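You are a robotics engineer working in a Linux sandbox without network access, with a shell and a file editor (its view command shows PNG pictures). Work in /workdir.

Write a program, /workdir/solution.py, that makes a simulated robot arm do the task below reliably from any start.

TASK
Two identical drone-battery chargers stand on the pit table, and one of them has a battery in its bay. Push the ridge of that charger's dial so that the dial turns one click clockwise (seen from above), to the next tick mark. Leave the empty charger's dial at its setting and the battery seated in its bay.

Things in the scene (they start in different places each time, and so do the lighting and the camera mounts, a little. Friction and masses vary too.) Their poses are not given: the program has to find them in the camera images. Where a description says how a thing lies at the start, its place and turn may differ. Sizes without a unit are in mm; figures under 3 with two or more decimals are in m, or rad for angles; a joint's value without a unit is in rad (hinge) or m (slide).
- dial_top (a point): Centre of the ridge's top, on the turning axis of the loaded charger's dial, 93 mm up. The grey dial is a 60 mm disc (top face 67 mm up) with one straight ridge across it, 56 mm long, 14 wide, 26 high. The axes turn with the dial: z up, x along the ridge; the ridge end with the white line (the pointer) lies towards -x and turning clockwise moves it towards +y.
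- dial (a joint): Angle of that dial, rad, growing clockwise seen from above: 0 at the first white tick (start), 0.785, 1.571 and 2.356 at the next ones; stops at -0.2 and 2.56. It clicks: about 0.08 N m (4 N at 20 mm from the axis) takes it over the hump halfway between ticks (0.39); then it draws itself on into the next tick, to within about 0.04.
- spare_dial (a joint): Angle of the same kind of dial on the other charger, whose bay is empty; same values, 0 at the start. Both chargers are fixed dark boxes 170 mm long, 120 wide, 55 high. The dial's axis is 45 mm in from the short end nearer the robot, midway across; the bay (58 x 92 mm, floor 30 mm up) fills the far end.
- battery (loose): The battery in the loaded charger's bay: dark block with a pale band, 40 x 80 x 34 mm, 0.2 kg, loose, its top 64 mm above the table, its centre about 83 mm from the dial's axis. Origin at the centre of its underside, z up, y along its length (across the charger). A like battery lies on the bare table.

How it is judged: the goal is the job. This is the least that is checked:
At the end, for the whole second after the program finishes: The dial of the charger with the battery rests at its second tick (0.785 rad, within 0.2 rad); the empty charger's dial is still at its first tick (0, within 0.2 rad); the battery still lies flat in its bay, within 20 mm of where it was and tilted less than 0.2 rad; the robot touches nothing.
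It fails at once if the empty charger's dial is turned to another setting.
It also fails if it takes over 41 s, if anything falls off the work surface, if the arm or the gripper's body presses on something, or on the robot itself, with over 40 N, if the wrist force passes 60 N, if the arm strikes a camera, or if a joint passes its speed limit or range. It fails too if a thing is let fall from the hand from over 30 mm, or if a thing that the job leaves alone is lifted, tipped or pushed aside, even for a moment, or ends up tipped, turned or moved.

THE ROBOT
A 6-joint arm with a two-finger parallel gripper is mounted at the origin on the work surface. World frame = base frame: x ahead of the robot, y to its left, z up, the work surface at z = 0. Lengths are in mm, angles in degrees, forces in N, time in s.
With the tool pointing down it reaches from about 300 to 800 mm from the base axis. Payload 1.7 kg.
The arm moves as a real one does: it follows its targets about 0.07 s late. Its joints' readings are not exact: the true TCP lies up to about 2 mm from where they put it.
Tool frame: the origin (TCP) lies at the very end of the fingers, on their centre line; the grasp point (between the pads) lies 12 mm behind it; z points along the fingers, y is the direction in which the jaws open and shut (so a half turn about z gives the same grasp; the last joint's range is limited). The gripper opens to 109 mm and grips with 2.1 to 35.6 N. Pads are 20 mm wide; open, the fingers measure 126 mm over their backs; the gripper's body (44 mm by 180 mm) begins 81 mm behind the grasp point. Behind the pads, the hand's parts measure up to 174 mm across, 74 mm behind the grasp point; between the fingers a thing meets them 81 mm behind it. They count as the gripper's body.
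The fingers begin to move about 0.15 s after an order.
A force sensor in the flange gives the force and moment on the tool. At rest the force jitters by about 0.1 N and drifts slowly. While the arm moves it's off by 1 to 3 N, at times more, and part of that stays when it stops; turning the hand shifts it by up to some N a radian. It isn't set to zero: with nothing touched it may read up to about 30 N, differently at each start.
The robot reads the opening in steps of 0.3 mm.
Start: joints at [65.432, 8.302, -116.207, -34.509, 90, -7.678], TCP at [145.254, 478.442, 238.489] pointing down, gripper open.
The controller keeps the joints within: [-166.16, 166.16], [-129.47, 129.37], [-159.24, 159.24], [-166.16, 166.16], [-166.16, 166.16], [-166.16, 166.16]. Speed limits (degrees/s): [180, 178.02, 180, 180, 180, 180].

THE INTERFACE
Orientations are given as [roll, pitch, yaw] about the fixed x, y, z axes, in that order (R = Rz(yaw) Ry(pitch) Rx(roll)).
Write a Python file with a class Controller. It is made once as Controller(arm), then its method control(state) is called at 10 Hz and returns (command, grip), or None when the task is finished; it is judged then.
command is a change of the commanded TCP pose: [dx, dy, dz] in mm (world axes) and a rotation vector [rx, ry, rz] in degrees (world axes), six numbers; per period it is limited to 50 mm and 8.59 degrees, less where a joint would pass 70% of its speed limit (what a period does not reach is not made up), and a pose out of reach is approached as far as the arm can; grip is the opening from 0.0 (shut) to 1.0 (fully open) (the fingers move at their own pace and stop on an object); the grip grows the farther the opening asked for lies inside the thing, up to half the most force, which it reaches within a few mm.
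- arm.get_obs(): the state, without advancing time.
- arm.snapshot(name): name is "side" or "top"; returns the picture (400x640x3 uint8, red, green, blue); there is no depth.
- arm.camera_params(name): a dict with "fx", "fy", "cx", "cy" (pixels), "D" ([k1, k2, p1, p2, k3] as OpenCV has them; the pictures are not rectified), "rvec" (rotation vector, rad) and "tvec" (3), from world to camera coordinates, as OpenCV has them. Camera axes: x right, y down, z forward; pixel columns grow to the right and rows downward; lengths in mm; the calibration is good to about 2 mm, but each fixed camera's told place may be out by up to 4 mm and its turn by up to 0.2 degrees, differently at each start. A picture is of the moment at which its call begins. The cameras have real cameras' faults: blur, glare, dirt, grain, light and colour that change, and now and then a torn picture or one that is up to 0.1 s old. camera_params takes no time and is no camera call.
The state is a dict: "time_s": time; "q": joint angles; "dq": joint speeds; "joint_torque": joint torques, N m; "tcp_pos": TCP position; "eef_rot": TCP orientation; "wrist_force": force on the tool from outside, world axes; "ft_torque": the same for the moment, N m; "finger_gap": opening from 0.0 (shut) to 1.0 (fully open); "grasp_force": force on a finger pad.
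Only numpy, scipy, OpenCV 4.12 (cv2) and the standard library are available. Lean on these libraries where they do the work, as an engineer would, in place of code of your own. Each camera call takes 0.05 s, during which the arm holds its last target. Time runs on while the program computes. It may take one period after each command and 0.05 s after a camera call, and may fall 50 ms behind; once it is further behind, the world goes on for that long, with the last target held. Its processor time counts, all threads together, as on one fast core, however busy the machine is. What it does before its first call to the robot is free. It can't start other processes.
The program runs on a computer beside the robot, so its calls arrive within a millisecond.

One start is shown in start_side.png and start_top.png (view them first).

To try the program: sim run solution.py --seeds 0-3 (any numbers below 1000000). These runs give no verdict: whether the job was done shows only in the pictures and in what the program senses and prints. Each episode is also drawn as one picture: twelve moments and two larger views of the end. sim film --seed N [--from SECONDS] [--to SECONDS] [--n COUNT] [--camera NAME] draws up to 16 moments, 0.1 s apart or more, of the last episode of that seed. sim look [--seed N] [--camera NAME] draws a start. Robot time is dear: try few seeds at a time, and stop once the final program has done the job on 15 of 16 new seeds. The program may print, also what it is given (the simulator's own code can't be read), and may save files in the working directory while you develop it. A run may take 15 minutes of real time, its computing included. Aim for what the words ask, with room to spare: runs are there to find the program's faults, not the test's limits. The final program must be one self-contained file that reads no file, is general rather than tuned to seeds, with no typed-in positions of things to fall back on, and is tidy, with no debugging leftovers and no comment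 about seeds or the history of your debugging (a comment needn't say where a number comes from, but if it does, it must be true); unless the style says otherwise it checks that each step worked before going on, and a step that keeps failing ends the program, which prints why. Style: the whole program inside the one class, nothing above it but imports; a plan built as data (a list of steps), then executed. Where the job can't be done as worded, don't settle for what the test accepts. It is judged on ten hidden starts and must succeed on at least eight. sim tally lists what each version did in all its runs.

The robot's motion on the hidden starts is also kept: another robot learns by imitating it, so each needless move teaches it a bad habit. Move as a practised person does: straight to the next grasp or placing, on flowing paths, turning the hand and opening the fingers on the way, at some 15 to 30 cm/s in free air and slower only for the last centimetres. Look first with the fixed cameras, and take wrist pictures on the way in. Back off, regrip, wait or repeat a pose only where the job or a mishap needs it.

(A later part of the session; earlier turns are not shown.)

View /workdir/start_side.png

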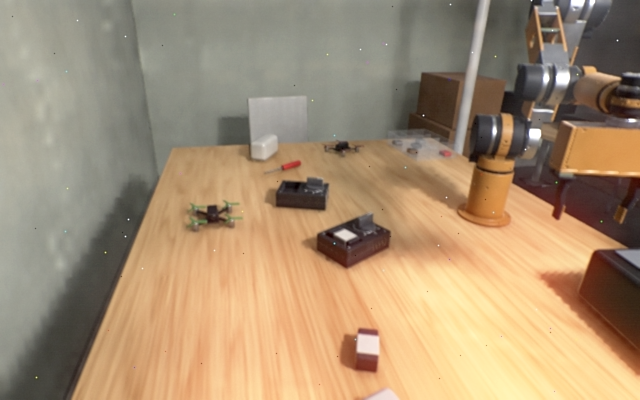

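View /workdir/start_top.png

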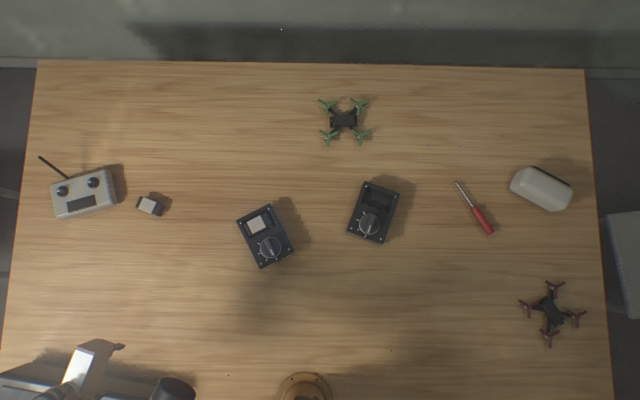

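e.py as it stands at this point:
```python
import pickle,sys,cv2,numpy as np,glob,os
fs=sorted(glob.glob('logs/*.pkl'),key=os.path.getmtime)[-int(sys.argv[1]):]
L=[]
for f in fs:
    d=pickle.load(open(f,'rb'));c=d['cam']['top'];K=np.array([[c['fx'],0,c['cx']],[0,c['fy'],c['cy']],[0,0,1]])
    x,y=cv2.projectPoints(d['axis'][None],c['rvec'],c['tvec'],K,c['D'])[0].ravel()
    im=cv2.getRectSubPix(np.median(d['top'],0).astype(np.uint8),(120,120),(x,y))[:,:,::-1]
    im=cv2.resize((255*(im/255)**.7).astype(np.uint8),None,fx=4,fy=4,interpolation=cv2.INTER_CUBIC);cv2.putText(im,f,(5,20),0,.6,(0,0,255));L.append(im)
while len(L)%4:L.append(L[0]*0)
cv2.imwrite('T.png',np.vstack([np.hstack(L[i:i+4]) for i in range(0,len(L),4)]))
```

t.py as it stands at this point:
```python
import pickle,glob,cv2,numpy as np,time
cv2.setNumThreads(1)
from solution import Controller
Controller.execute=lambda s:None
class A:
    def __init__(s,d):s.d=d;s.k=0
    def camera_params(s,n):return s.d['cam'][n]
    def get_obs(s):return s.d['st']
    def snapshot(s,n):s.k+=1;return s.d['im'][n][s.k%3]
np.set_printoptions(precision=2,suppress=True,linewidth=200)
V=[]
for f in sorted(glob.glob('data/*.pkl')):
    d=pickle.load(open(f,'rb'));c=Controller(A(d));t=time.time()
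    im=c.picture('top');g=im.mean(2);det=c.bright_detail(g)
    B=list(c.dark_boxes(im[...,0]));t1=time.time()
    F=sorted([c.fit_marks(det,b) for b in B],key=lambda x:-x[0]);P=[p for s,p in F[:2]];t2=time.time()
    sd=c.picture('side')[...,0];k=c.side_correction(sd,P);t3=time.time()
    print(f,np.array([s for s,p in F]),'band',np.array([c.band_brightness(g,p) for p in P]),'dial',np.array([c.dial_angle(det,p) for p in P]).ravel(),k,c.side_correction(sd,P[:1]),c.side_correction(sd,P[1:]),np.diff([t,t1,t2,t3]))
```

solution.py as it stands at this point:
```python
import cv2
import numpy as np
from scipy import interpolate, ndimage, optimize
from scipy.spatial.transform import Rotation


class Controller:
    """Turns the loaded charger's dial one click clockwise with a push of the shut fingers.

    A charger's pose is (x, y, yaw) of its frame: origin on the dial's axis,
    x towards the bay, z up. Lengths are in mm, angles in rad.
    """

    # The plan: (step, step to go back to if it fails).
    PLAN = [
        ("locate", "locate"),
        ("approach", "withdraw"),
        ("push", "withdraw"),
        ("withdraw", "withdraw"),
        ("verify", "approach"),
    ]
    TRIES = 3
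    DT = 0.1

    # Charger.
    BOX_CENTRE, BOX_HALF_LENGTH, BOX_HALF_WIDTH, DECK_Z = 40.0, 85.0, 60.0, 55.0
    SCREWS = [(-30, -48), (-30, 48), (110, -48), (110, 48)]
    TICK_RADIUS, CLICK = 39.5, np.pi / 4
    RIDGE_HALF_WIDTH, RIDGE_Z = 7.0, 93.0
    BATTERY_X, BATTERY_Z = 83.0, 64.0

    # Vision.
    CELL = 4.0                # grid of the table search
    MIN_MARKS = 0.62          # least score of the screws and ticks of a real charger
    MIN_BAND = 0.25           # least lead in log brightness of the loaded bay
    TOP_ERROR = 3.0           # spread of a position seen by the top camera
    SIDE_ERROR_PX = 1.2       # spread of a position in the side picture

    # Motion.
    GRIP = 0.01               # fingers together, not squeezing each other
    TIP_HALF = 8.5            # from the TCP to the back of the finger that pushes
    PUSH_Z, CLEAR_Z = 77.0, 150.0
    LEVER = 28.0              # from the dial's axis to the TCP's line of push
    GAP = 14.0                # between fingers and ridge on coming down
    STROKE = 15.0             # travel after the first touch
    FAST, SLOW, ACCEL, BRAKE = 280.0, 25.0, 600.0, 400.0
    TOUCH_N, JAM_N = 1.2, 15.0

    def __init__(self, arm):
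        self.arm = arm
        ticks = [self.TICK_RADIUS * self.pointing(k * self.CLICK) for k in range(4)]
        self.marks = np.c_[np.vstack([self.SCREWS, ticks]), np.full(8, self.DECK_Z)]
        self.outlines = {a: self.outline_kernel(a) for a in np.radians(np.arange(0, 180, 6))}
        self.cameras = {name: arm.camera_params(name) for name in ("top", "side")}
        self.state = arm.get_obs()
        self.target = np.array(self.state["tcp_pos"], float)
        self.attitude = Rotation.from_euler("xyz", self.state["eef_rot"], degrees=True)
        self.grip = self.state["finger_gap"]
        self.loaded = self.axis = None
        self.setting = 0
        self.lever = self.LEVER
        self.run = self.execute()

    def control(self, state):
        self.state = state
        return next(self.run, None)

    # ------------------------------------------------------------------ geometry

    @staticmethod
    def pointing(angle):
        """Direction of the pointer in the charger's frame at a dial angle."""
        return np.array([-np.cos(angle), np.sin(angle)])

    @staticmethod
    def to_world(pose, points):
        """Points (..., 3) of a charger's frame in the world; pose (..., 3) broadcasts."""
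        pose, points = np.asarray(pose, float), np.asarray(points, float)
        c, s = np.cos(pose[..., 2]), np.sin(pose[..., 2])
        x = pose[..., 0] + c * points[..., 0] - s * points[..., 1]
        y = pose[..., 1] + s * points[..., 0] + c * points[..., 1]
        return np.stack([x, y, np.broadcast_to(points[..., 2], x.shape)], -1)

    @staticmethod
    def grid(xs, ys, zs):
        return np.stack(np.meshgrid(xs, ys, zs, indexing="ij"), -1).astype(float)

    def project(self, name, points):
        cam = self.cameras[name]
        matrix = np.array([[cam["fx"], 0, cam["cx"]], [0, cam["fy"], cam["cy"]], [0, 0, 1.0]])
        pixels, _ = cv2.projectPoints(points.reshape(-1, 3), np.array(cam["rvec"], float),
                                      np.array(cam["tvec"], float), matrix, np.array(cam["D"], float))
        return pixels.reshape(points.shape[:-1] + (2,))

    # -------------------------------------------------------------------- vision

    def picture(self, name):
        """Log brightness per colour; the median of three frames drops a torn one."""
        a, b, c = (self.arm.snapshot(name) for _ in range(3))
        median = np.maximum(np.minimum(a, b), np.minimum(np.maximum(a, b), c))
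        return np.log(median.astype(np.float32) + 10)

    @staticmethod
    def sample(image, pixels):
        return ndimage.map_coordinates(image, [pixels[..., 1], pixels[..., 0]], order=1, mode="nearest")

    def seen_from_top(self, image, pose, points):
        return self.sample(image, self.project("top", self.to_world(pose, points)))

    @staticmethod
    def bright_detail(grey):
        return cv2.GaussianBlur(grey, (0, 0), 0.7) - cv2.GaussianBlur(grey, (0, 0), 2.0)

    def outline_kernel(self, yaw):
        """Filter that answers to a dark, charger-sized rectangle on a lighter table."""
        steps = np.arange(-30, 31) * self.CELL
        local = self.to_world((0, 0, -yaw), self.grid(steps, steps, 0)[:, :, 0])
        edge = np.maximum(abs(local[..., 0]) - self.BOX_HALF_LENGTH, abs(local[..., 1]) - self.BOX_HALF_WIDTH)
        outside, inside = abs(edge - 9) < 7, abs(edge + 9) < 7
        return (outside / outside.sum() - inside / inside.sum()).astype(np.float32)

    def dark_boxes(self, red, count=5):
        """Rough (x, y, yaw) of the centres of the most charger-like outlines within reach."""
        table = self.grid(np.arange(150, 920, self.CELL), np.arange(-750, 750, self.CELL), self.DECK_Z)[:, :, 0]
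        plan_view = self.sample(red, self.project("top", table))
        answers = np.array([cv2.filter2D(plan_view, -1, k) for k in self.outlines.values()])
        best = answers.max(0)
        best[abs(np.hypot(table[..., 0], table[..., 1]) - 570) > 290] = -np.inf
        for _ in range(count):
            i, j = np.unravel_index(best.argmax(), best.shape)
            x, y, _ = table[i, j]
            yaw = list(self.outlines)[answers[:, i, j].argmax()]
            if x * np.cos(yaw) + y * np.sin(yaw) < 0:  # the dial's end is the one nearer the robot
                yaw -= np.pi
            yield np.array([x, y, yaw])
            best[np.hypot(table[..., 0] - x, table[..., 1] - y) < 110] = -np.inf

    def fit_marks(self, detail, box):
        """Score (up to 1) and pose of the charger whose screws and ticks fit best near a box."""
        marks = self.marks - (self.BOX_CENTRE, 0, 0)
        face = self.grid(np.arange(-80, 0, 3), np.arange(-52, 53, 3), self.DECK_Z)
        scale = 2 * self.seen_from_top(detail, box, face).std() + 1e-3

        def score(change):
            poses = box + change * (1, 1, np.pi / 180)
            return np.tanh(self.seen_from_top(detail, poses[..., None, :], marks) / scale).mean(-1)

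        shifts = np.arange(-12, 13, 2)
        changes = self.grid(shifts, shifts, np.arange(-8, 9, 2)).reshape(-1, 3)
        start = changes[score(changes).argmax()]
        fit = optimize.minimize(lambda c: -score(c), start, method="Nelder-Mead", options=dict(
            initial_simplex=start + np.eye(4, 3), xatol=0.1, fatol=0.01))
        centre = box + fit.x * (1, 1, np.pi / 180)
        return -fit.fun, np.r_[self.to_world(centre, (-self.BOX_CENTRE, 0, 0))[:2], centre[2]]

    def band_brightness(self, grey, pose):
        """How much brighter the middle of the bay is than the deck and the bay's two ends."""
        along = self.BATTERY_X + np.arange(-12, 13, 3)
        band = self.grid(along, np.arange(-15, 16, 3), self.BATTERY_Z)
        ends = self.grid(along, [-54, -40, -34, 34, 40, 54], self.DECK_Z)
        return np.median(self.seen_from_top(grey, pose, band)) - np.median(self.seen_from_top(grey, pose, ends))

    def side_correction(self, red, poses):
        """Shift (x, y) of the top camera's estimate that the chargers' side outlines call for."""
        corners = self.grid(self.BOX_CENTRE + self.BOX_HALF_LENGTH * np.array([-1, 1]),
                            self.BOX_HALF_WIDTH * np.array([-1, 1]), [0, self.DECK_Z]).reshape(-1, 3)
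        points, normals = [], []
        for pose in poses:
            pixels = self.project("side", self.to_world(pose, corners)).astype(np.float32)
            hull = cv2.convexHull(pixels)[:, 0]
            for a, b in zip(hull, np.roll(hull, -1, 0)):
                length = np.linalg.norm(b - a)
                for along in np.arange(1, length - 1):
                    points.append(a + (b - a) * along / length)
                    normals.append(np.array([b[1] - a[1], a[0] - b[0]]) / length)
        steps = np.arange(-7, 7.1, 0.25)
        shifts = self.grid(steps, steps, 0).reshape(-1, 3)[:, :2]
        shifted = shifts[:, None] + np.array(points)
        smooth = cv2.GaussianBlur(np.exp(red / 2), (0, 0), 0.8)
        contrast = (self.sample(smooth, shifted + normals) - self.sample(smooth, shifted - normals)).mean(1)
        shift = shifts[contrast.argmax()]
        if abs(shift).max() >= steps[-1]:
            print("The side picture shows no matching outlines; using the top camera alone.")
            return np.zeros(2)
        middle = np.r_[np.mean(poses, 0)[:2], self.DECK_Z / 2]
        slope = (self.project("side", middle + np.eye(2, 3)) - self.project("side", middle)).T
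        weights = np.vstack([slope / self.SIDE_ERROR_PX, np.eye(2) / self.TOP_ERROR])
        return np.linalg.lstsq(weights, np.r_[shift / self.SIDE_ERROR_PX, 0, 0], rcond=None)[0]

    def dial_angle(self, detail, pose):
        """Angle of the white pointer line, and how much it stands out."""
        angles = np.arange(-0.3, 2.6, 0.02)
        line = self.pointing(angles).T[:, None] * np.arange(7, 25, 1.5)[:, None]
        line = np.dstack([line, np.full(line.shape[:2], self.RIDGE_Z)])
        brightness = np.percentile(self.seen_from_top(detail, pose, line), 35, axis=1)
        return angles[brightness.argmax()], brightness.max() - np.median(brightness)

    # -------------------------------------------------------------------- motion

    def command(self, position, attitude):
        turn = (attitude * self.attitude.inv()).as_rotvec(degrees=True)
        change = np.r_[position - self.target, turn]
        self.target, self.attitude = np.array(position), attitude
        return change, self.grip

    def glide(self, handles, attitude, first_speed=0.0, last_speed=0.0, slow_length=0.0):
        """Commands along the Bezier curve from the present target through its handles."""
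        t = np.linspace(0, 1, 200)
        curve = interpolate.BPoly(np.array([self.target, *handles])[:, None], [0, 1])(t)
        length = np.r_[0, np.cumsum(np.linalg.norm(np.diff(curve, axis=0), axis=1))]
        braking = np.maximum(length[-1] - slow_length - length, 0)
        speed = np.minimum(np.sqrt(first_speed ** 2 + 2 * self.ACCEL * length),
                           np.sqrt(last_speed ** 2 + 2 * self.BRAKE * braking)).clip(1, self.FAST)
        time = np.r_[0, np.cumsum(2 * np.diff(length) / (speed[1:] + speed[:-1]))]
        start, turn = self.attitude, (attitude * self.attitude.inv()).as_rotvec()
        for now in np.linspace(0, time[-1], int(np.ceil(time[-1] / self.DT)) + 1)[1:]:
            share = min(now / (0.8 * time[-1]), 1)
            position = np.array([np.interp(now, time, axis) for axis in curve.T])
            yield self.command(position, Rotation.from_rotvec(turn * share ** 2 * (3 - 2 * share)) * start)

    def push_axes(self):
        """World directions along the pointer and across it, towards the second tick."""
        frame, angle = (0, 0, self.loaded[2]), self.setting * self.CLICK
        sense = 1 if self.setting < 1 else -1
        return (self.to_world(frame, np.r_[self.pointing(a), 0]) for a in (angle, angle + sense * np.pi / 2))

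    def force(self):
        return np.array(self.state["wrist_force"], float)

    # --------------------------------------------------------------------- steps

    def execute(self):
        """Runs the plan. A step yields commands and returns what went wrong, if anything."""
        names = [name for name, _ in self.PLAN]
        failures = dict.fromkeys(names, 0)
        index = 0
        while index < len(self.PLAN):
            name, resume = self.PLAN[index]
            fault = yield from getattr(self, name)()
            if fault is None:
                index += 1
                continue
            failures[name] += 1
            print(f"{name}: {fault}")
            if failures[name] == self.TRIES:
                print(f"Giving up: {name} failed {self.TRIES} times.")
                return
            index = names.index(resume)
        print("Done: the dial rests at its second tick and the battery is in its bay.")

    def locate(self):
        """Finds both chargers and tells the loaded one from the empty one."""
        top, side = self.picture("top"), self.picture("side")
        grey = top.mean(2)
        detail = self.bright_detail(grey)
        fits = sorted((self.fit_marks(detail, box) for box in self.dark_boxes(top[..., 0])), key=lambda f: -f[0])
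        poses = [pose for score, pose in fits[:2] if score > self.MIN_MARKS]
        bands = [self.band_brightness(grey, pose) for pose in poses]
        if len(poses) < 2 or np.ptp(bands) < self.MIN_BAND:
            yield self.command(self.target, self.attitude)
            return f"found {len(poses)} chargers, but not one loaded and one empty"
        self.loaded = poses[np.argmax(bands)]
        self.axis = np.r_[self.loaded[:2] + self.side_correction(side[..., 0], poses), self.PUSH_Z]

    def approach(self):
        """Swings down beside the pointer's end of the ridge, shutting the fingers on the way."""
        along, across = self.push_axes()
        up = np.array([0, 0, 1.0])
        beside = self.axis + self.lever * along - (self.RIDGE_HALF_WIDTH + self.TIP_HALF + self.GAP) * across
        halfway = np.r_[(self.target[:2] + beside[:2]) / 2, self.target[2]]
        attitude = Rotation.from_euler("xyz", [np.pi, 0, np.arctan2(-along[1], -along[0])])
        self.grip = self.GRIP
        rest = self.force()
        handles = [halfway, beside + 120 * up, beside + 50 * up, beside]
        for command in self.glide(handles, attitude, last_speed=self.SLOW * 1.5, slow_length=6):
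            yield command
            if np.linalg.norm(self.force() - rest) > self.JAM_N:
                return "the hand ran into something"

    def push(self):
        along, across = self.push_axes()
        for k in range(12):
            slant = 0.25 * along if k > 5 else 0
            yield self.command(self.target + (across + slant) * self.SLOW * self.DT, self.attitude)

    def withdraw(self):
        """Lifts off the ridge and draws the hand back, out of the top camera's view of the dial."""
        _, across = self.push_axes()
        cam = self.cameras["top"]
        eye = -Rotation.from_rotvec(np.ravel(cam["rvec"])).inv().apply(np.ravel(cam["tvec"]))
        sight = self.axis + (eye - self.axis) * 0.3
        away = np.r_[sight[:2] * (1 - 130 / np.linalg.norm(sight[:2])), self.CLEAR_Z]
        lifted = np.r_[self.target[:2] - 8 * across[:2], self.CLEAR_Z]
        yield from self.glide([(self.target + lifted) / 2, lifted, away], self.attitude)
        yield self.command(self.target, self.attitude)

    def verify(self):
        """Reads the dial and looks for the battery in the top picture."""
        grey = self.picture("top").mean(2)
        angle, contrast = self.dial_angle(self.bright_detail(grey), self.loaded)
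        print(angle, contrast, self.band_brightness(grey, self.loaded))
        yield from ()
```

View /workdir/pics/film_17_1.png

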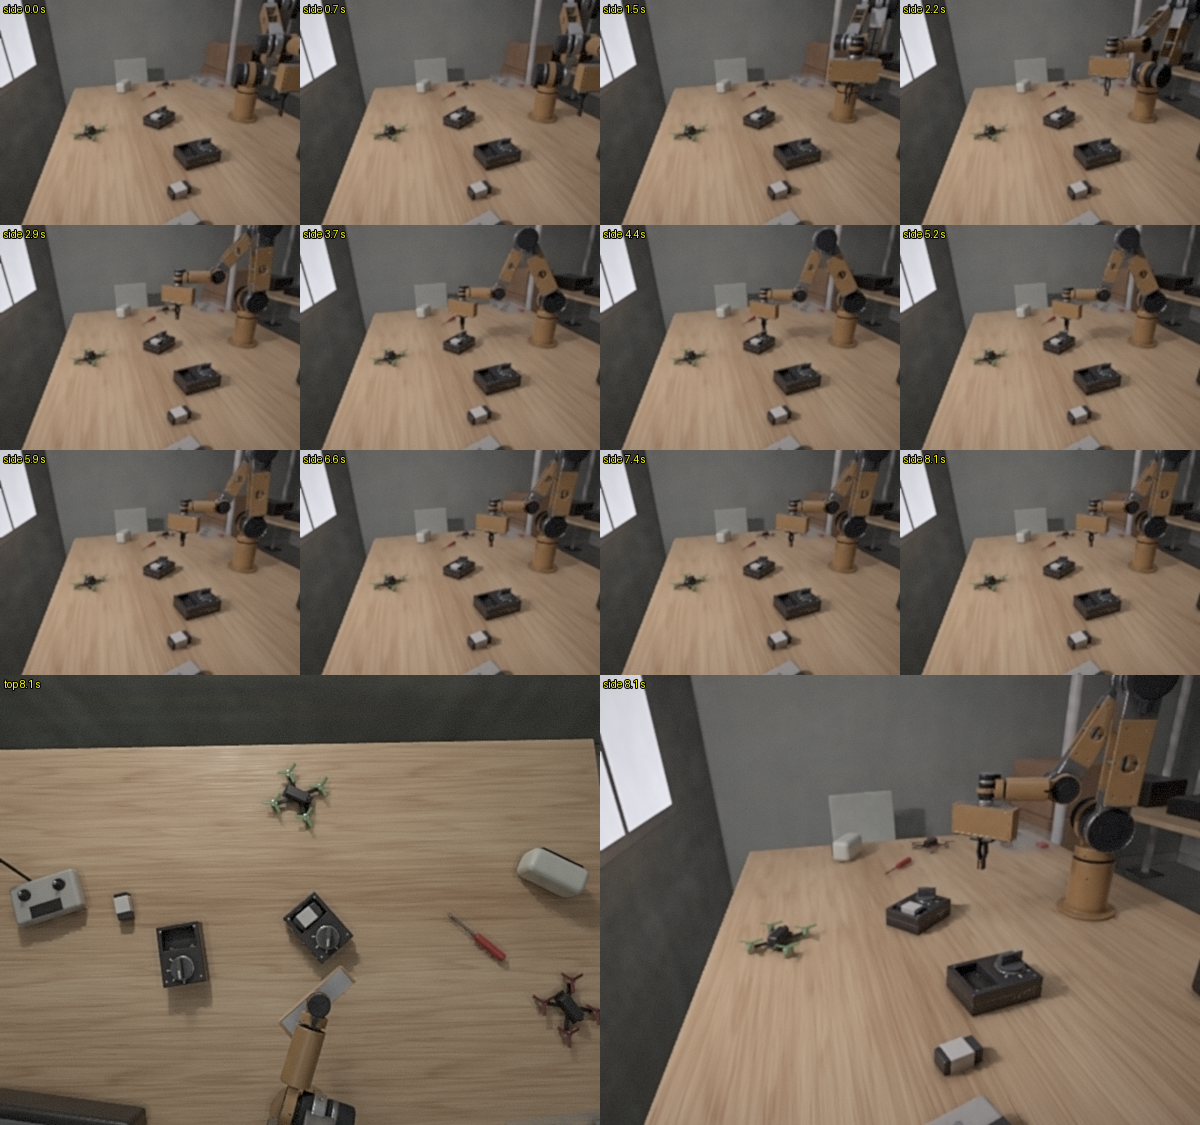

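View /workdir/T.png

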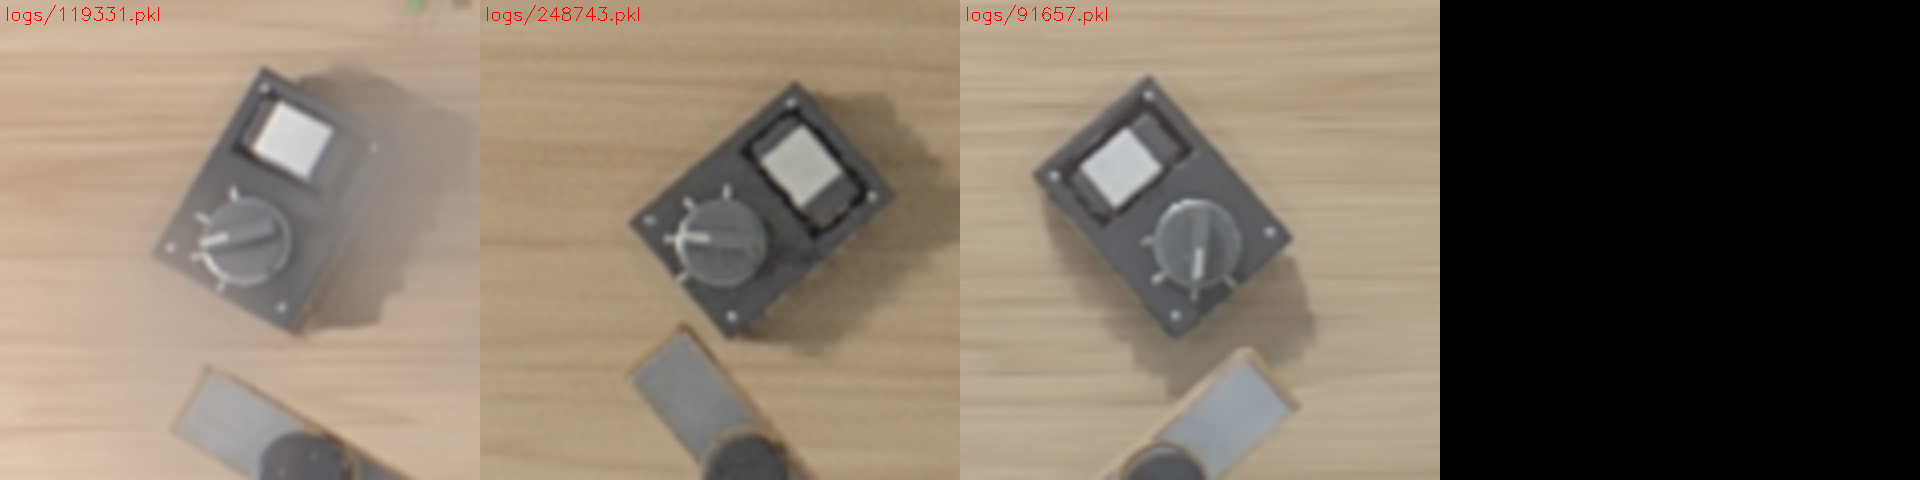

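```bash
cd /workdir; python3 - <<'E'
s=open('solution.py').read()
def rep(a,b):
    global s
    assert s.count(a)==1,a
    s=s.replace(a,b)
def between(a,b,new):
    global s
    i=s.index(a);j=s.index(b) if b else len(s)
    s=s[:i]+new+s[j:]
rep("import cv2\n","import inspect\nfrom collections import deque\n\nimport cv2\n")
between("    # The plan:","    TRIES",'''    # The plan: (step, step to go on from if it fails).
    PLAN = [
        ("locate", "locate"),
        ("approach", "withdraw"),
        ("push", "withdraw"),
        ("withdraw", "withdraw"),
        ("read_dial", "read_dial"),
        ("check_setting", "approach"),
        ("check_battery", "check_battery"),
    ]
''')
between("    MIN_BAND =","    TOP_ERROR",'''    EMPTY_BAND = 0.25         # most band brightness expected of an empty bay
    BAND_LEAD = 0.15          # least lead of the loaded bay over the empty one
    MIN_POINTER = 0.08        # least contrast of the pointer line
''')
between("    TIP_HALF =","    def __init__",'''    TIP_HALF_WIDTH = 10.0     # of the shut fingers, along the ridge
    TIP_HALF_DEPTH = 12.0     # from the TCP to the back of the finger that pushes
    PUSH_Z, CLEAR_Z = 77.0, 150.0
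    LEVER = 17.5              # from the dial's axis to the fingers' inner edge at the touch
    SLANT = 0.33              # outward drift of the push, so that it follows the ridge's side
    GAP = 13.0                # between fingers and ridge on coming down
    SEARCH = 11.0             # how far past the expected touch to feel for the ridge
    STROKE = 13.0             # travel after the touch: over the hump, short of the tick
    STAND_BACK = 125.0        # of the hand from the top camera's line of sight
    FAST, SLOW, ACCEL, BRAKE = 280.0, 25.0, 600.0, 400.0
    PAD_TOUCH_N, WRIST_TOUCH_N, JAM_N = 0.5, 4.0, 18.0

''')
rep("        self.loaded = self.axis = None\n        self.setting = 0\n","        self.forces = deque(maxlen=4)\n        self.loaded = self.axis = self.band = self.angle = None\n        self.setting = 0\n")
rep("        self.state = state\n","        self.state = state\n        self.forces.append(np.array(state[\"wrist_force\"], float))\n")
rep("count=5","count=6")
rep("than the deck and the bay's two ends","than what lies to either side of it")
between("    def force(self)",None,'''    def touch_point(self):
        """Where the TCP is expected to be when the fingers meet the ridge."""
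        along, across = self.push_axes()
        return (self.axis + (self.lever + self.TIP_HALF_WIDTH) * along
                - (self.RIDGE_HALF_WIDTH + self.TIP_HALF_DEPTH) * across)

    def hold(self):
        return self.command(self.target, self.attitude)

    # --------------------------------------------------------------------- steps

    def execute(self):
        """Runs the plan. A step returns what went wrong, if anything; a moving one yields commands."""
        names = [name for name, _ in self.PLAN]
        failures = dict.fromkeys(names, 0)
        index = 0
        while index < len(self.PLAN):
            name, resume = self.PLAN[index]
            step = getattr(self, name)
            fault = (yield from step()) if inspect.isgeneratorfunction(step) else step()
            if fault is None:
                index += 1
                continue
            failures[name] += 1
            print(f"{name}: {fault}")
            if failures[name] == self.TRIES:
                print(f"Giving up: {name} failed {self.TRIES} times.")
                return
            index = names.index(resume)
            if resume == name:
                yield self.hold()
        print(f"Done: the dial reads {self.angle:.2f} rad and the battery is in its bay.")

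    def locate(self):
        """Finds the chargers and tells the loaded one from the empty one."""
        top, side = self.picture("top"), self.picture("side")
        grey = top.mean(2)
        detail = self.bright_detail(grey)
        fits = sorted((self.fit_marks(detail, box) for box in self.dark_boxes(top[..., 0])), key=lambda f: -f[0])
        poses = [pose for score, pose in fits[:2] if score > self.MIN_MARKS]
        if not poses:
            return "no charger in the top picture"
        bands = [self.band_brightness(grey, pose) for pose in poses]
        if max(bands) - (min(bands) if len(bands) == 2 else self.EMPTY_BAND) < self.BAND_LEAD:
            return "cannot tell which charger holds the battery"
        self.loaded, self.band = poses[np.argmax(bands)], max(bands)
        self.axis = np.r_[self.loaded[:2] + self.side_correction(side[..., 0], poses), self.PUSH_Z]

    def approach(self):
        """Swings down beside the pointer's end of the ridge, shutting the fingers on the way."""
        along, across = self.push_axes()
        beside = self.touch_point() - self.GAP * (across + self.SLANT * along)
        halfway = np.r_[(self.target[:2] + beside[:2]) / 2, self.target[2]]
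        bearing = np.arctan2(beside[1], beside[0])
        twist = (np.arctan2(along[1], along[0]) - bearing + np.pi / 2) % np.pi - np.pi / 2
        attitude = Rotation.from_euler("xyz", [np.pi, 0, bearing + twist])
        self.grip = self.GRIP
        handles = [halfway, beside + (0, 0, 120), beside + (0, 0, 50), beside]
        for command in self.glide(handles, attitude, last_speed=1.5 * self.SLOW, slow_length=6):
            yield command
            if np.linalg.norm(self.forces[-1] - self.forces[0]) > self.JAM_N:
                return "the hand ran into something"

    def push(self):
        """Feels for the ridge's side, then pushes it over the hump."""
        along, across = self.push_axes()
        rest = np.median(self.forces, axis=0)
        end, touched = self.touch_point() @ across + self.SEARCH + self.STROKE, False
        while (left := end - self.target @ across) > 0.1:
            advance = min(left, self.SLOW * self.DT)
            yield self.command(self.target + advance * (across + self.SLANT * along), self.attitude)
            load = self.forces[-1] - rest
            if np.linalg.norm(load) > self.JAM_N:
                self.lever += 5
                return "the ridge does not give; the next push goes farther from the axis"
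            if not touched and (self.state["grasp_force"] > self.PAD_TOUCH_N or -load @ across > self.WRIST_TOUCH_N):
                end, touched = min(end, np.dot(self.state["tcp_pos"], across) + self.STROKE), True
        # Should the dial not have clicked, the fingers were too near the ridge's end.
        self.lever -= 4 if touched else 7
        return None if touched else "the fingers missed the ridge"

    def withdraw(self):
        """Lifts off the ridge and draws the hand back, out of the top camera's view of the dial."""
        _, across = self.push_axes()
        cam = self.cameras["top"]
        eye = -Rotation.from_rotvec(np.ravel(cam["rvec"])).inv().apply(np.ravel(cam["tvec"]))
        sight = (self.axis + 0.3 * (eye - self.axis))[:2]  # the line of sight at about the wrist's height
        away = np.r_[sight * (1 - self.STAND_BACK / np.linalg.norm(sight)), self.CLEAR_Z]
        lifted = np.r_[(self.target - 6 * across)[:2], self.CLEAR_Z]
        yield from self.glide([(self.target + lifted) / 2, lifted, away], self.attitude)
        yield self.hold()
        if self.state["tcp_pos"][2] < self.RIDGE_Z + 20:
            return "the hand has not risen clear of the dial"

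    def read_dial(self):
        """Reads from the top picture which tick the pointer rests at."""
        self.angle, contrast = self.dial_angle(self.bright_detail(self.picture("top").mean(2)), self.loaded)
        if contrast < self.MIN_POINTER:
            return "the pointer is not visible"
        self.setting = round(self.angle / self.CLICK)
        if abs(self.angle - self.setting * self.CLICK) > 0.2:
            return f"the pointer reads {self.angle:.2f} rad, between two ticks"

    def check_setting(self):
        if self.setting > 1:
            self.lever = self.LEVER
        if self.setting != 1:
            return f"the dial rests at tick {self.setting + 1}, not at the second"

    def check_battery(self):
        if self.band_brightness(self.picture("top").mean(2), self.loaded) < self.band / 2:
            return "the battery's band no longer shows in the bay"
''')
rep("def glide(self, handles, attitude, first_speed=0.0, last_speed","def glide(self, handles, attitude, last_speed")
rep("np.sqrt(first_speed ** 2 + 2 * self.ACCEL * length)","np.sqrt(2 * self.ACCEL * length)")
open('solution.py','w').write(s)
E
cat solution.py tail.py > dev.py; sim run dev.py --seeds 3-7 | grep -v drawn
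cat > s.py <<'E'
import pickle,sys,numpy as np,glob,os
np.set_printoptions(precision=1,suppress=True,linewidth=220,floatmode='fixed',sign=' ')
for f in sorted(glob.glob('logs/*.pkl'),key=os.path.getmtime)[-int(sys.argv[1]):]:
    d=pickle.load(open(f,'rb'));a=d['loaded'][2];M=np.array([[-np.cos(a),-np.sin(a),0],[-np.sin(a),np.cos(a),0],[0,0,1]]);o=d['axis']*[1,1,0]
    L=d['log'];n=[n for n,_,_ in L];i0=n.index('push');i1=n.index('withdraw');f0=np.median([l[1]['wrist_force'] for l in L[i0-3:i0+1]],0)
    S=[l[1] for l in L[i0:i1+6]];g=np.array([s['grasp_force'] for s in S]);P=np.array([M@(s['tcp_pos']-o) for s in S]);F=np.array([M@(s['wrist_force']-f0) for s in S]);k=np.argmax(g>.5)
    print(f,'touch',P[k],'maxv',P[P[:,2]<93,1].max().round(1),'corr',M@np.r_[d['axis'][:2]-d['loaded'][:2],0]);print('   Fv',-F[:,1]);print('   g ',g)
E
python3 s.py 5
```

```text
seed 3: ran (8.67 s, 0.27 s of it while the program computed)
  peaks (forces smoothed over 0.04 s; joint_speed as a share of its limit): {'wrist_N': 5.32, 'joint_speed': 0.29}
  printed:
    Done: the dial reads 0.76 rad and the battery is in its bay.
    log 4144
seed 4: ran (8.07 s, 0.27 s of it while the program computed)
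  peaks (forces smoothed over 0.04 s; joint_speed as a share of its limit): {'wrist_N': 5.56, 'joint_speed': 0.26}
  printed:
    Done: the dial reads 0.72 rad and the battery is in its bay.
    log 32528
seed 5: ran (9.16 s, 0.26 s of it while the program computed)
  peaks (forces smoothed over 0.04 s; joint_speed as a share of its limit): {'wrist_N': 4.63, 'joint_speed': 0.27}
  printed:
    Done: the dial reads 0.78 rad and the battery is in its bay.
    log 43877
seed 6: ran (7.62 s, 0.23 s of it while the program computed)
  peaks (forces smoothed over 0.04 s; joint_speed as a share of its limit): {'wrist_N': 4.62, 'joint_speed': 0.31}
  printed:
    Done: the dial reads 0.82 rad and the battery is in its bay.
    log 239883
seed 7: ran (8.52 s, 0.22 s of it while the program computed)
  peaks (forces smoothed over 0.04 s; joint_speed as a share of its limit): {'wrist_N': 5.58, 'joint_speed': 0.25}
  printed:
    Done: the dial reads 0.72 rad and the battery is in its bay.
    log 67490
5 run
logs/239883.pkl touch [ 30.6 -11.3  77.6] maxv 2.5 corr [-0.7  0.3  0.0]
   Fv [ 0.0 -0.4 -0.0  0.0  0.6  0.9  0.1  0.6 -0.9  3.4  4.8  4.6  2.4 -0.0  1.1  0.2 -0.4 -1.4 -0.5 -2.1]
   g  [ 0.0  0.0  0.0  0.0  0.0  0.0  0.0  0.0  0.4  1.6  2.0  1.9  1.0  0.0  0.0  0.0  0.0  0.0  0.0  0.0]
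logs/32528.pkl touch [ 28.9 -13.6  78.0] maxv 0.0 corr [-1.2  1.4  0.0]
   Fv [ 0.0  0.3  0.3 -0.1  0.6  1.2  1.0  2.3  5.5  6.2  4.9  2.0  0.4  1.3 -0.3  0.7 -0.4 -1.2 -0.4]
   g  [ 0.0  0.0  0.0  0.0  0.0  0.0  0.0  0.0  2.1  2.5  1.9  0.8  0.0  0.0  0.0  0.0  0.0  0.0  0.0]
logs/4144.pkl touch [ 30.0 -10.9  77.8] maxv 3.8 corr [ 0.6 -0.4  0.0]
   Fv [-0.1 -0.1  1.4  0.5  0.3  0.1  0.5 -0.3  0.7  4.4  5.4  4.7  2.3  0.3  0.1  0.5  0.4 -0.8 -0.9  2.1]
   g  [ 0.0  0.0  0.0  0.0  0.0  0.0  0.0  0.0  0.0  1.8  2.3  2.0  0.8  0.0  0.0  0.0  0.0  0.0  0.0  0.0]
logs/43877.pkl touch [ 29.1 -13.5  77.9] maxv 1.5 corr [ 0.3 -0.0  0.0]
   Fv [ 1.4  1.0  0.9  0.7  0.8  0.1  1.3  1.2  4.0  5.5  5.8  4.4  1.6  1.7  0.8  1.4  1.1  1.1  1.7]
   g  [ 0.0  0.0  0.0  0.0  0.0  0.0  0.0  0.0  1.5  2.0  1.9  1.0  0.0  0.0  0.0  0.0  0.0  0.0  0.0]
logs/67490.pkl touch [ 29.3 -13.3  77.5] maxv 0.9 corr [-1.9  0.1  0.0]
   Fv [-0.6  0.8  1.6  1.0  0.7  0.4 -0.2 -0.1  3.2  5.5  5.7  3.6  2.0  0.7 -0.5 -0.7  0.4  1.1  1.5]
   g  [ 0.0  0.0  0.0  0.0  0.0  0.0  0.0  0.0  1.3  2.1  2.5  1.7  0.4  0.0  0.0  0.0  0.0  0.0  0.0]
```

```bash
cd /workdir; python3 - <<'E'
s=open('solution.py').read()
for a,b in[("TIP_HALF_DEPTH = 12.0 ","TIP_HALF_DEPTH = 9.0  "),("LEVER = 17.5","LEVER = 18.0"),("GAP = 13.0","GAP = 15.0"),("SEARCH = 11.0","SEARCH = 13.0"),
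("        # Should the dial not have clicked, the fingers were too near the ridge's end.\n","        # If another push turns out to be needed, this one was too near the ridge's end.\n")]:
    assert a in s; s=s.replace(a,b)
open('solution.py','w').write(s)
E
inj(){ cat solution.py tail.py > inj.py; cat >> inj.py <<E
    def locate(s):
        r=super().locate(); a,c=s.push_axes(); s.axis=s.axis+$2*a+$3*c
        s.STROKE=$4
        return r
    def read_dial(s):
        s.STROKE=_C.STROKE
        return super().read_dial()
E
echo "== u $2 v $3 stroke $4"; sim run inj.py --seeds $1 | grep -v -e drawn -e printed; }
inj 8 13 0 13; inj 9 -7 0 13; inj 10 0 7 13; inj 11 6 0 13; python3 s.py 4
cat solution.py tail.py > inj.py; cat >> inj.py <<E
    first=True
    def push(s):
        if s.first: s.first=False; s.STROKE=26; s.SLANT=-.25
        r=yield from super().push()
        s.STROKE=_C.STROKE; s.SLANT=_C.SLANT
        return r
E
echo == overshoot;  sim run inj.py --seeds 12 | grep -v -e drawn -e printed
```

```bash
cd /workdir; cat > t2.py <<'E'
import pickle,glob,cv2,numpy as np,copy
from solution import Controller as C
exec("class A:"+open('t.py').read().split("class A:")[1].split("np.set_print")[0])
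rng=np.random.default_rng(0);n=bad=fail=0;E=[]
for f in sorted(glob.glob('data/*.pkl')):
    d=pickle.load(open(f,'rb'));c=C(A(d));assert c.locate() is None
    px=c.project('top',c.to_world(c.loaded,(40,0,55)))
    for k in range(10):
        e=copy.deepcopy(d);yy,xx=np.mgrid[:400,:640];p=px+rng.normal(0,15,2)
        al=(rng.uniform(.3,.7)*np.exp(-((xx-p[0])**2+(yy-p[1])**2)/2/rng.uniform(12,50)**2))[...,None];col=rng.uniform(50,255);bl=rng.uniform(.3,.9);no=rng.uniform(1,6)
        e['im']['top']=[np.clip(cv2.GaussianBlur(i*(1-al)+al*col,(0,0),bl)+rng.normal(0,no,i.shape),0,255).astype(np.uint8) for i in e['im']['top']]
        c2=C(A(e));r=c2.locate();n+=1
        if r: fail+=1;print(f,r,al.max().round(2),round(col),round(bl,2),round(no,1))
        else:
            er=np.linalg.norm(c2.axis-c.axis);E.append(er)
            if er>3:bad+=1;print(f,'err',er,al.max().round(2),round(col),round(bl,2),round(no,1))
print(n,fail,bad,np.percentile(E,[50,95]))
E
python3 t2.py
```

```text
== u 13 v 0 stroke 13
seed 8: ran (12.4 s, 0.25 s of it while the program computed)
  peaks (forces smoothed over 0.04 s; joint_speed as a share of its limit): {'wrist_N': 3.99, 'joint_speed': 0.3}
    push: the fingers missed the ridge
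    check_setting: the dial rests at tick 1, not at the second
    Done: the dial reads 0.76 rad and the battery is in its bay.
    log 369329
1 run
== u -7 v 0 stroke 13
seed 9: ran (8.84 s, 0.24 s of it while the program computed)
  peaks (forces smoothed over 0.04 s; joint_speed as a share of its limit): {'wrist_N': 13.94, 'joint_speed': 0.3}
    Done: the dial reads 0.82 rad and the battery is in its bay.
    log 67732
1 run
== u 0 v 7 stroke 13
seed 10: ran (7.53 s, 0.23 s of it while the program computed)
  peaks (forces smoothed over 0.04 s; joint_speed as a share of its limit): {'wrist_N': 9.17, 'joint_speed': 0.27}
    Done: the dial reads 0.78 rad and the battery is in its bay.
    log 339352
1 run
== u 6 v 0 stroke 13
seed 11: ran (8.03 s, 0.23 s of it while the program computed)
  peaks (forces smoothed over 0.04 s; joint_speed as a share of its limit): {'wrist_N': 3.91, 'joint_speed': 0.26}
    Done: the dial reads 0.76 rad and the battery is in its bay.
    log 114354
1 run
logs/369329.pkl touch [ 22.4 -31.5  81.6] maxv 10.8 corr [14.0 -0.4  0.0]
   Fv [ 0.0 -0.3 -0.9 -0.3 -0.2  0.3  0.6 -0.3 -0.7 -0.1 -0.2 -0.5  0.2 -0.8 -0.2 -0.8 -0.6 -0.7 -0.3  0.6 -1.1 -1.0 -0.8]
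   g  [ 0.0  0.0  0.0  0.0  0.0  0.0  0.0  0.0  0.0  0.0  0.0  0.0  0.0  0.0  0.0  0.0  0.0  0.0  0.0  0.0  0.0  0.0  0.0]
logs/67732.pkl touch [ 28.0 -15.1  77.9] maxv -1.3 corr [-7.1  1.7  0.0]
   Fv [-0.4 -0.5  0.8  0.7  1.4  0.2  0.1  5.5 11.3 13.6  9.3  6.9  7.4  3.9  4.9  1.2  0.6  2.1]
   g  [ 0.0  0.0  0.0  0.0  0.0  0.0  0.0  2.4  5.4  6.1  3.5  2.8  2.9  2.8  2.3  1.1  0.0  0.0]
logs/339352.pkl touch [ 24.2 -22.6  79.1] maxv -9.0 corr [ 0.6  7.7  0.0]
   Fv [-1.0 -0.2 -0.4 -0.5  5.8  8.5  5.0  0.9 -0.8 -0.4 -0.6  0.5  1.1 -0.2 -0.6]
   g  [ 0.0  0.0  0.0  0.0  2.9  4.2  2.5  0.4  0.0  0.0  0.0  0.0  0.0  0.0  0.0]
logs/114354.pkl touch [ 28.8 -12.4  78.0] maxv 1.4 corr [ 3.2  1.1  0.0]
   Fv [-0.6  1.5  0.2 -0.2  0.1  0.4  0.4  1.2  2.6  4.8  3.3  2.3  0.6  0.4 -0.2  0.2  0.7 -0.4 -1.5]
   g  [ 0.0  0.0  0.0  0.0  0.0  0.0  0.0  0.0  1.3  1.7  1.7  1.2  0.1  0.0  0.0  0.0  0.0  0.0  0.0]
== overshoot
seed 12: ran (8.51 s, 0.21 s of it while the program computed)
  peaks (forces smoothed over 0.04 s; joint_speed as a share of its limit): {'wrist_N': 24.6, 'joint_speed': 0.27}
    push: the ridge does not give; the next push goes farther from the axis
    Done: the dial reads 0.70 rad and the battery is in its bay.
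    log 170804
1 run
```

```text
data/24982.pkl cannot tell which charger holds the battery 0.69 211 0.49 4.7
data/32528.pkl cannot tell which charger holds the battery 0.53 238 0.77 1.2
data/369329.pkl cannot tell which charger holds the battery 0.66 133 0.54 5.5
140 3 0 [0.21611408 0.78751937]
```

```bash
cd /workdir; python3 - <<'E'
s=open('solution.py').read()
def rep(a,b,n=1):
    global s
    assert s.count(a)==n,a
    s=s.replace(a,b)
rep('''    def seen_from_top(self, image, pose, points):
        return self.sample(image, self.project("top", self.to_world(pose, points)))''','''    def seen(self, image, pose, points, camera="top"):
        """The image's values at points of a charger's frame."""
        return self.sample(image, self.project(camera, self.to_world(pose, points)))''')
rep("def band_brightness(self, grey, pose):",'def band_brightness(self, grey, pose, camera="top"):')
rep("np.median(self.seen_from_top(grey, pose, band)) - np.median(self.seen_from_top(grey, pose, ends))","np.median(self.seen(grey, pose, band, camera)) - np.median(self.seen(grey, pose, ends, camera))")
s=s.replace("seen_from_top","seen")
rep("bands = [self.band_brightness(grey, pose) for pose in poses]",'''bands = [(self.band_brightness(grey, pose) + self.band_brightness(side.mean(2), pose, "side")) / 2
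                 for pose in poses]''')
rep("self.loaded, self.band = poses[np.argmax(bands)], max(bands)\n","self.loaded = poses[np.argmax(bands)]\n        self.band = self.band_brightness(grey, self.loaded)\n")
open('solution.py','w').write(s)
E
sed -i "s/'dial',np.array.*/'side',np.array([c.band_brightness(c.picture('side').mean(2),p,'side') for p in P]))/" t.py; python3 t.py; python3 t2.py
cat solution.py tail.py > inj.py; cat >> inj.py <<E
    spoil=True
    def push_axes(s):
        if s.setting==1 and s.spoil==2:
            return (s.to_world((0,0,s.loaded[2]),np.r_[s.pointing(a),0]) for a in (s.CLICK,3*s.CLICK))
        return super().push_axes()
    def check_setting(s):
        if s.spoil is True: s.spoil=2; s.lever=s.LEVER; return 'test: one more click'
        s.spoil=0
        return super().check_setting()
E
sim run inj.py --seeds 13 | grep -v -e drawn -e printed
```

```text
data/114354.pkl [0.93 0.93 0.51 0.45 0.39 0.33] band [0.73 0.07] side [ 1.02 -0.24]
data/119331.pkl [0.86 0.8  0.38 0.3  0.25 0.25] band [0.05 0.66] side [-0.39  1.16]
data/170804.pkl [0.92 0.92 0.42 0.36 0.33 0.2 ] band [0.13 1.03] side [-0.48  1.  ]
data/239883.pkl [0.92 0.86 0.39 0.37 0.27 0.18] band [0.12 0.97] side [-0.65  1.04]
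data/248743.pkl [0.93 0.88 0.39 0.34 0.32 0.31] band [0.18 1.  ] side [-0.18  1.22]
data/24982.pkl [0.94 0.92 0.47 0.47 0.38 0.18] band [0.95 0.1 ] side [ 0.92 -0.46]
data/32528.pkl [0.91 0.88 0.46 0.42 0.26 0.25] band [0.16 1.  ] side [-0.43  1.26]
data/339352.pkl [0.89 0.87 0.4  0.38 0.26 0.19] band [0.19 0.95] side [-0.21  1.09]
data/369329.pkl [0.92 0.89 0.42 0.32 0.31 0.28] band [0.15 0.96] side [-0.25  1.11]
data/4144.pkl [0.92 0.86 0.5  0.39 0.29 0.27] band [0.98 0.1 ] side [ 0.84 -0.33]
data/43877.pkl [0.92 0.91 0.44 0.38 0.33 0.28] band [0.09 0.91] side [-0.61  0.77]
data/67490.pkl [0.92 0.91 0.42 0.4  0.35 0.32] band [1.07 0.11] side [ 0.94 -0.33]
data/67732.pkl [0.92 0.91 0.47 0.46 0.26 0.21] band [0.09 1.01] side [-0.13  0.83]
data/91657.pkl [0.87 0.87 0.53 0.43 0.43 0.24] band [-0.05  0.94] side [-0.2   1.42]
data/32528.pkl cannot tell which charger holds the battery 0.53 238 0.77 1.2
140 1 0 [0.21611408 0.7853147 ]
seed 13: ran (16.12 s, 0.23 s of it while the program computed)
  peaks (forces smoothed over 0.04 s; joint_speed as a share of its limit): {'wrist_N': 5.96, 'joint_speed': 0.46}
    check_setting: test: one more click
    check_setting: the dial rests at tick 3, not at the second
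    Done: the dial reads 0.82 rad and the battery is in its bay.
    log 24982
1 run
```

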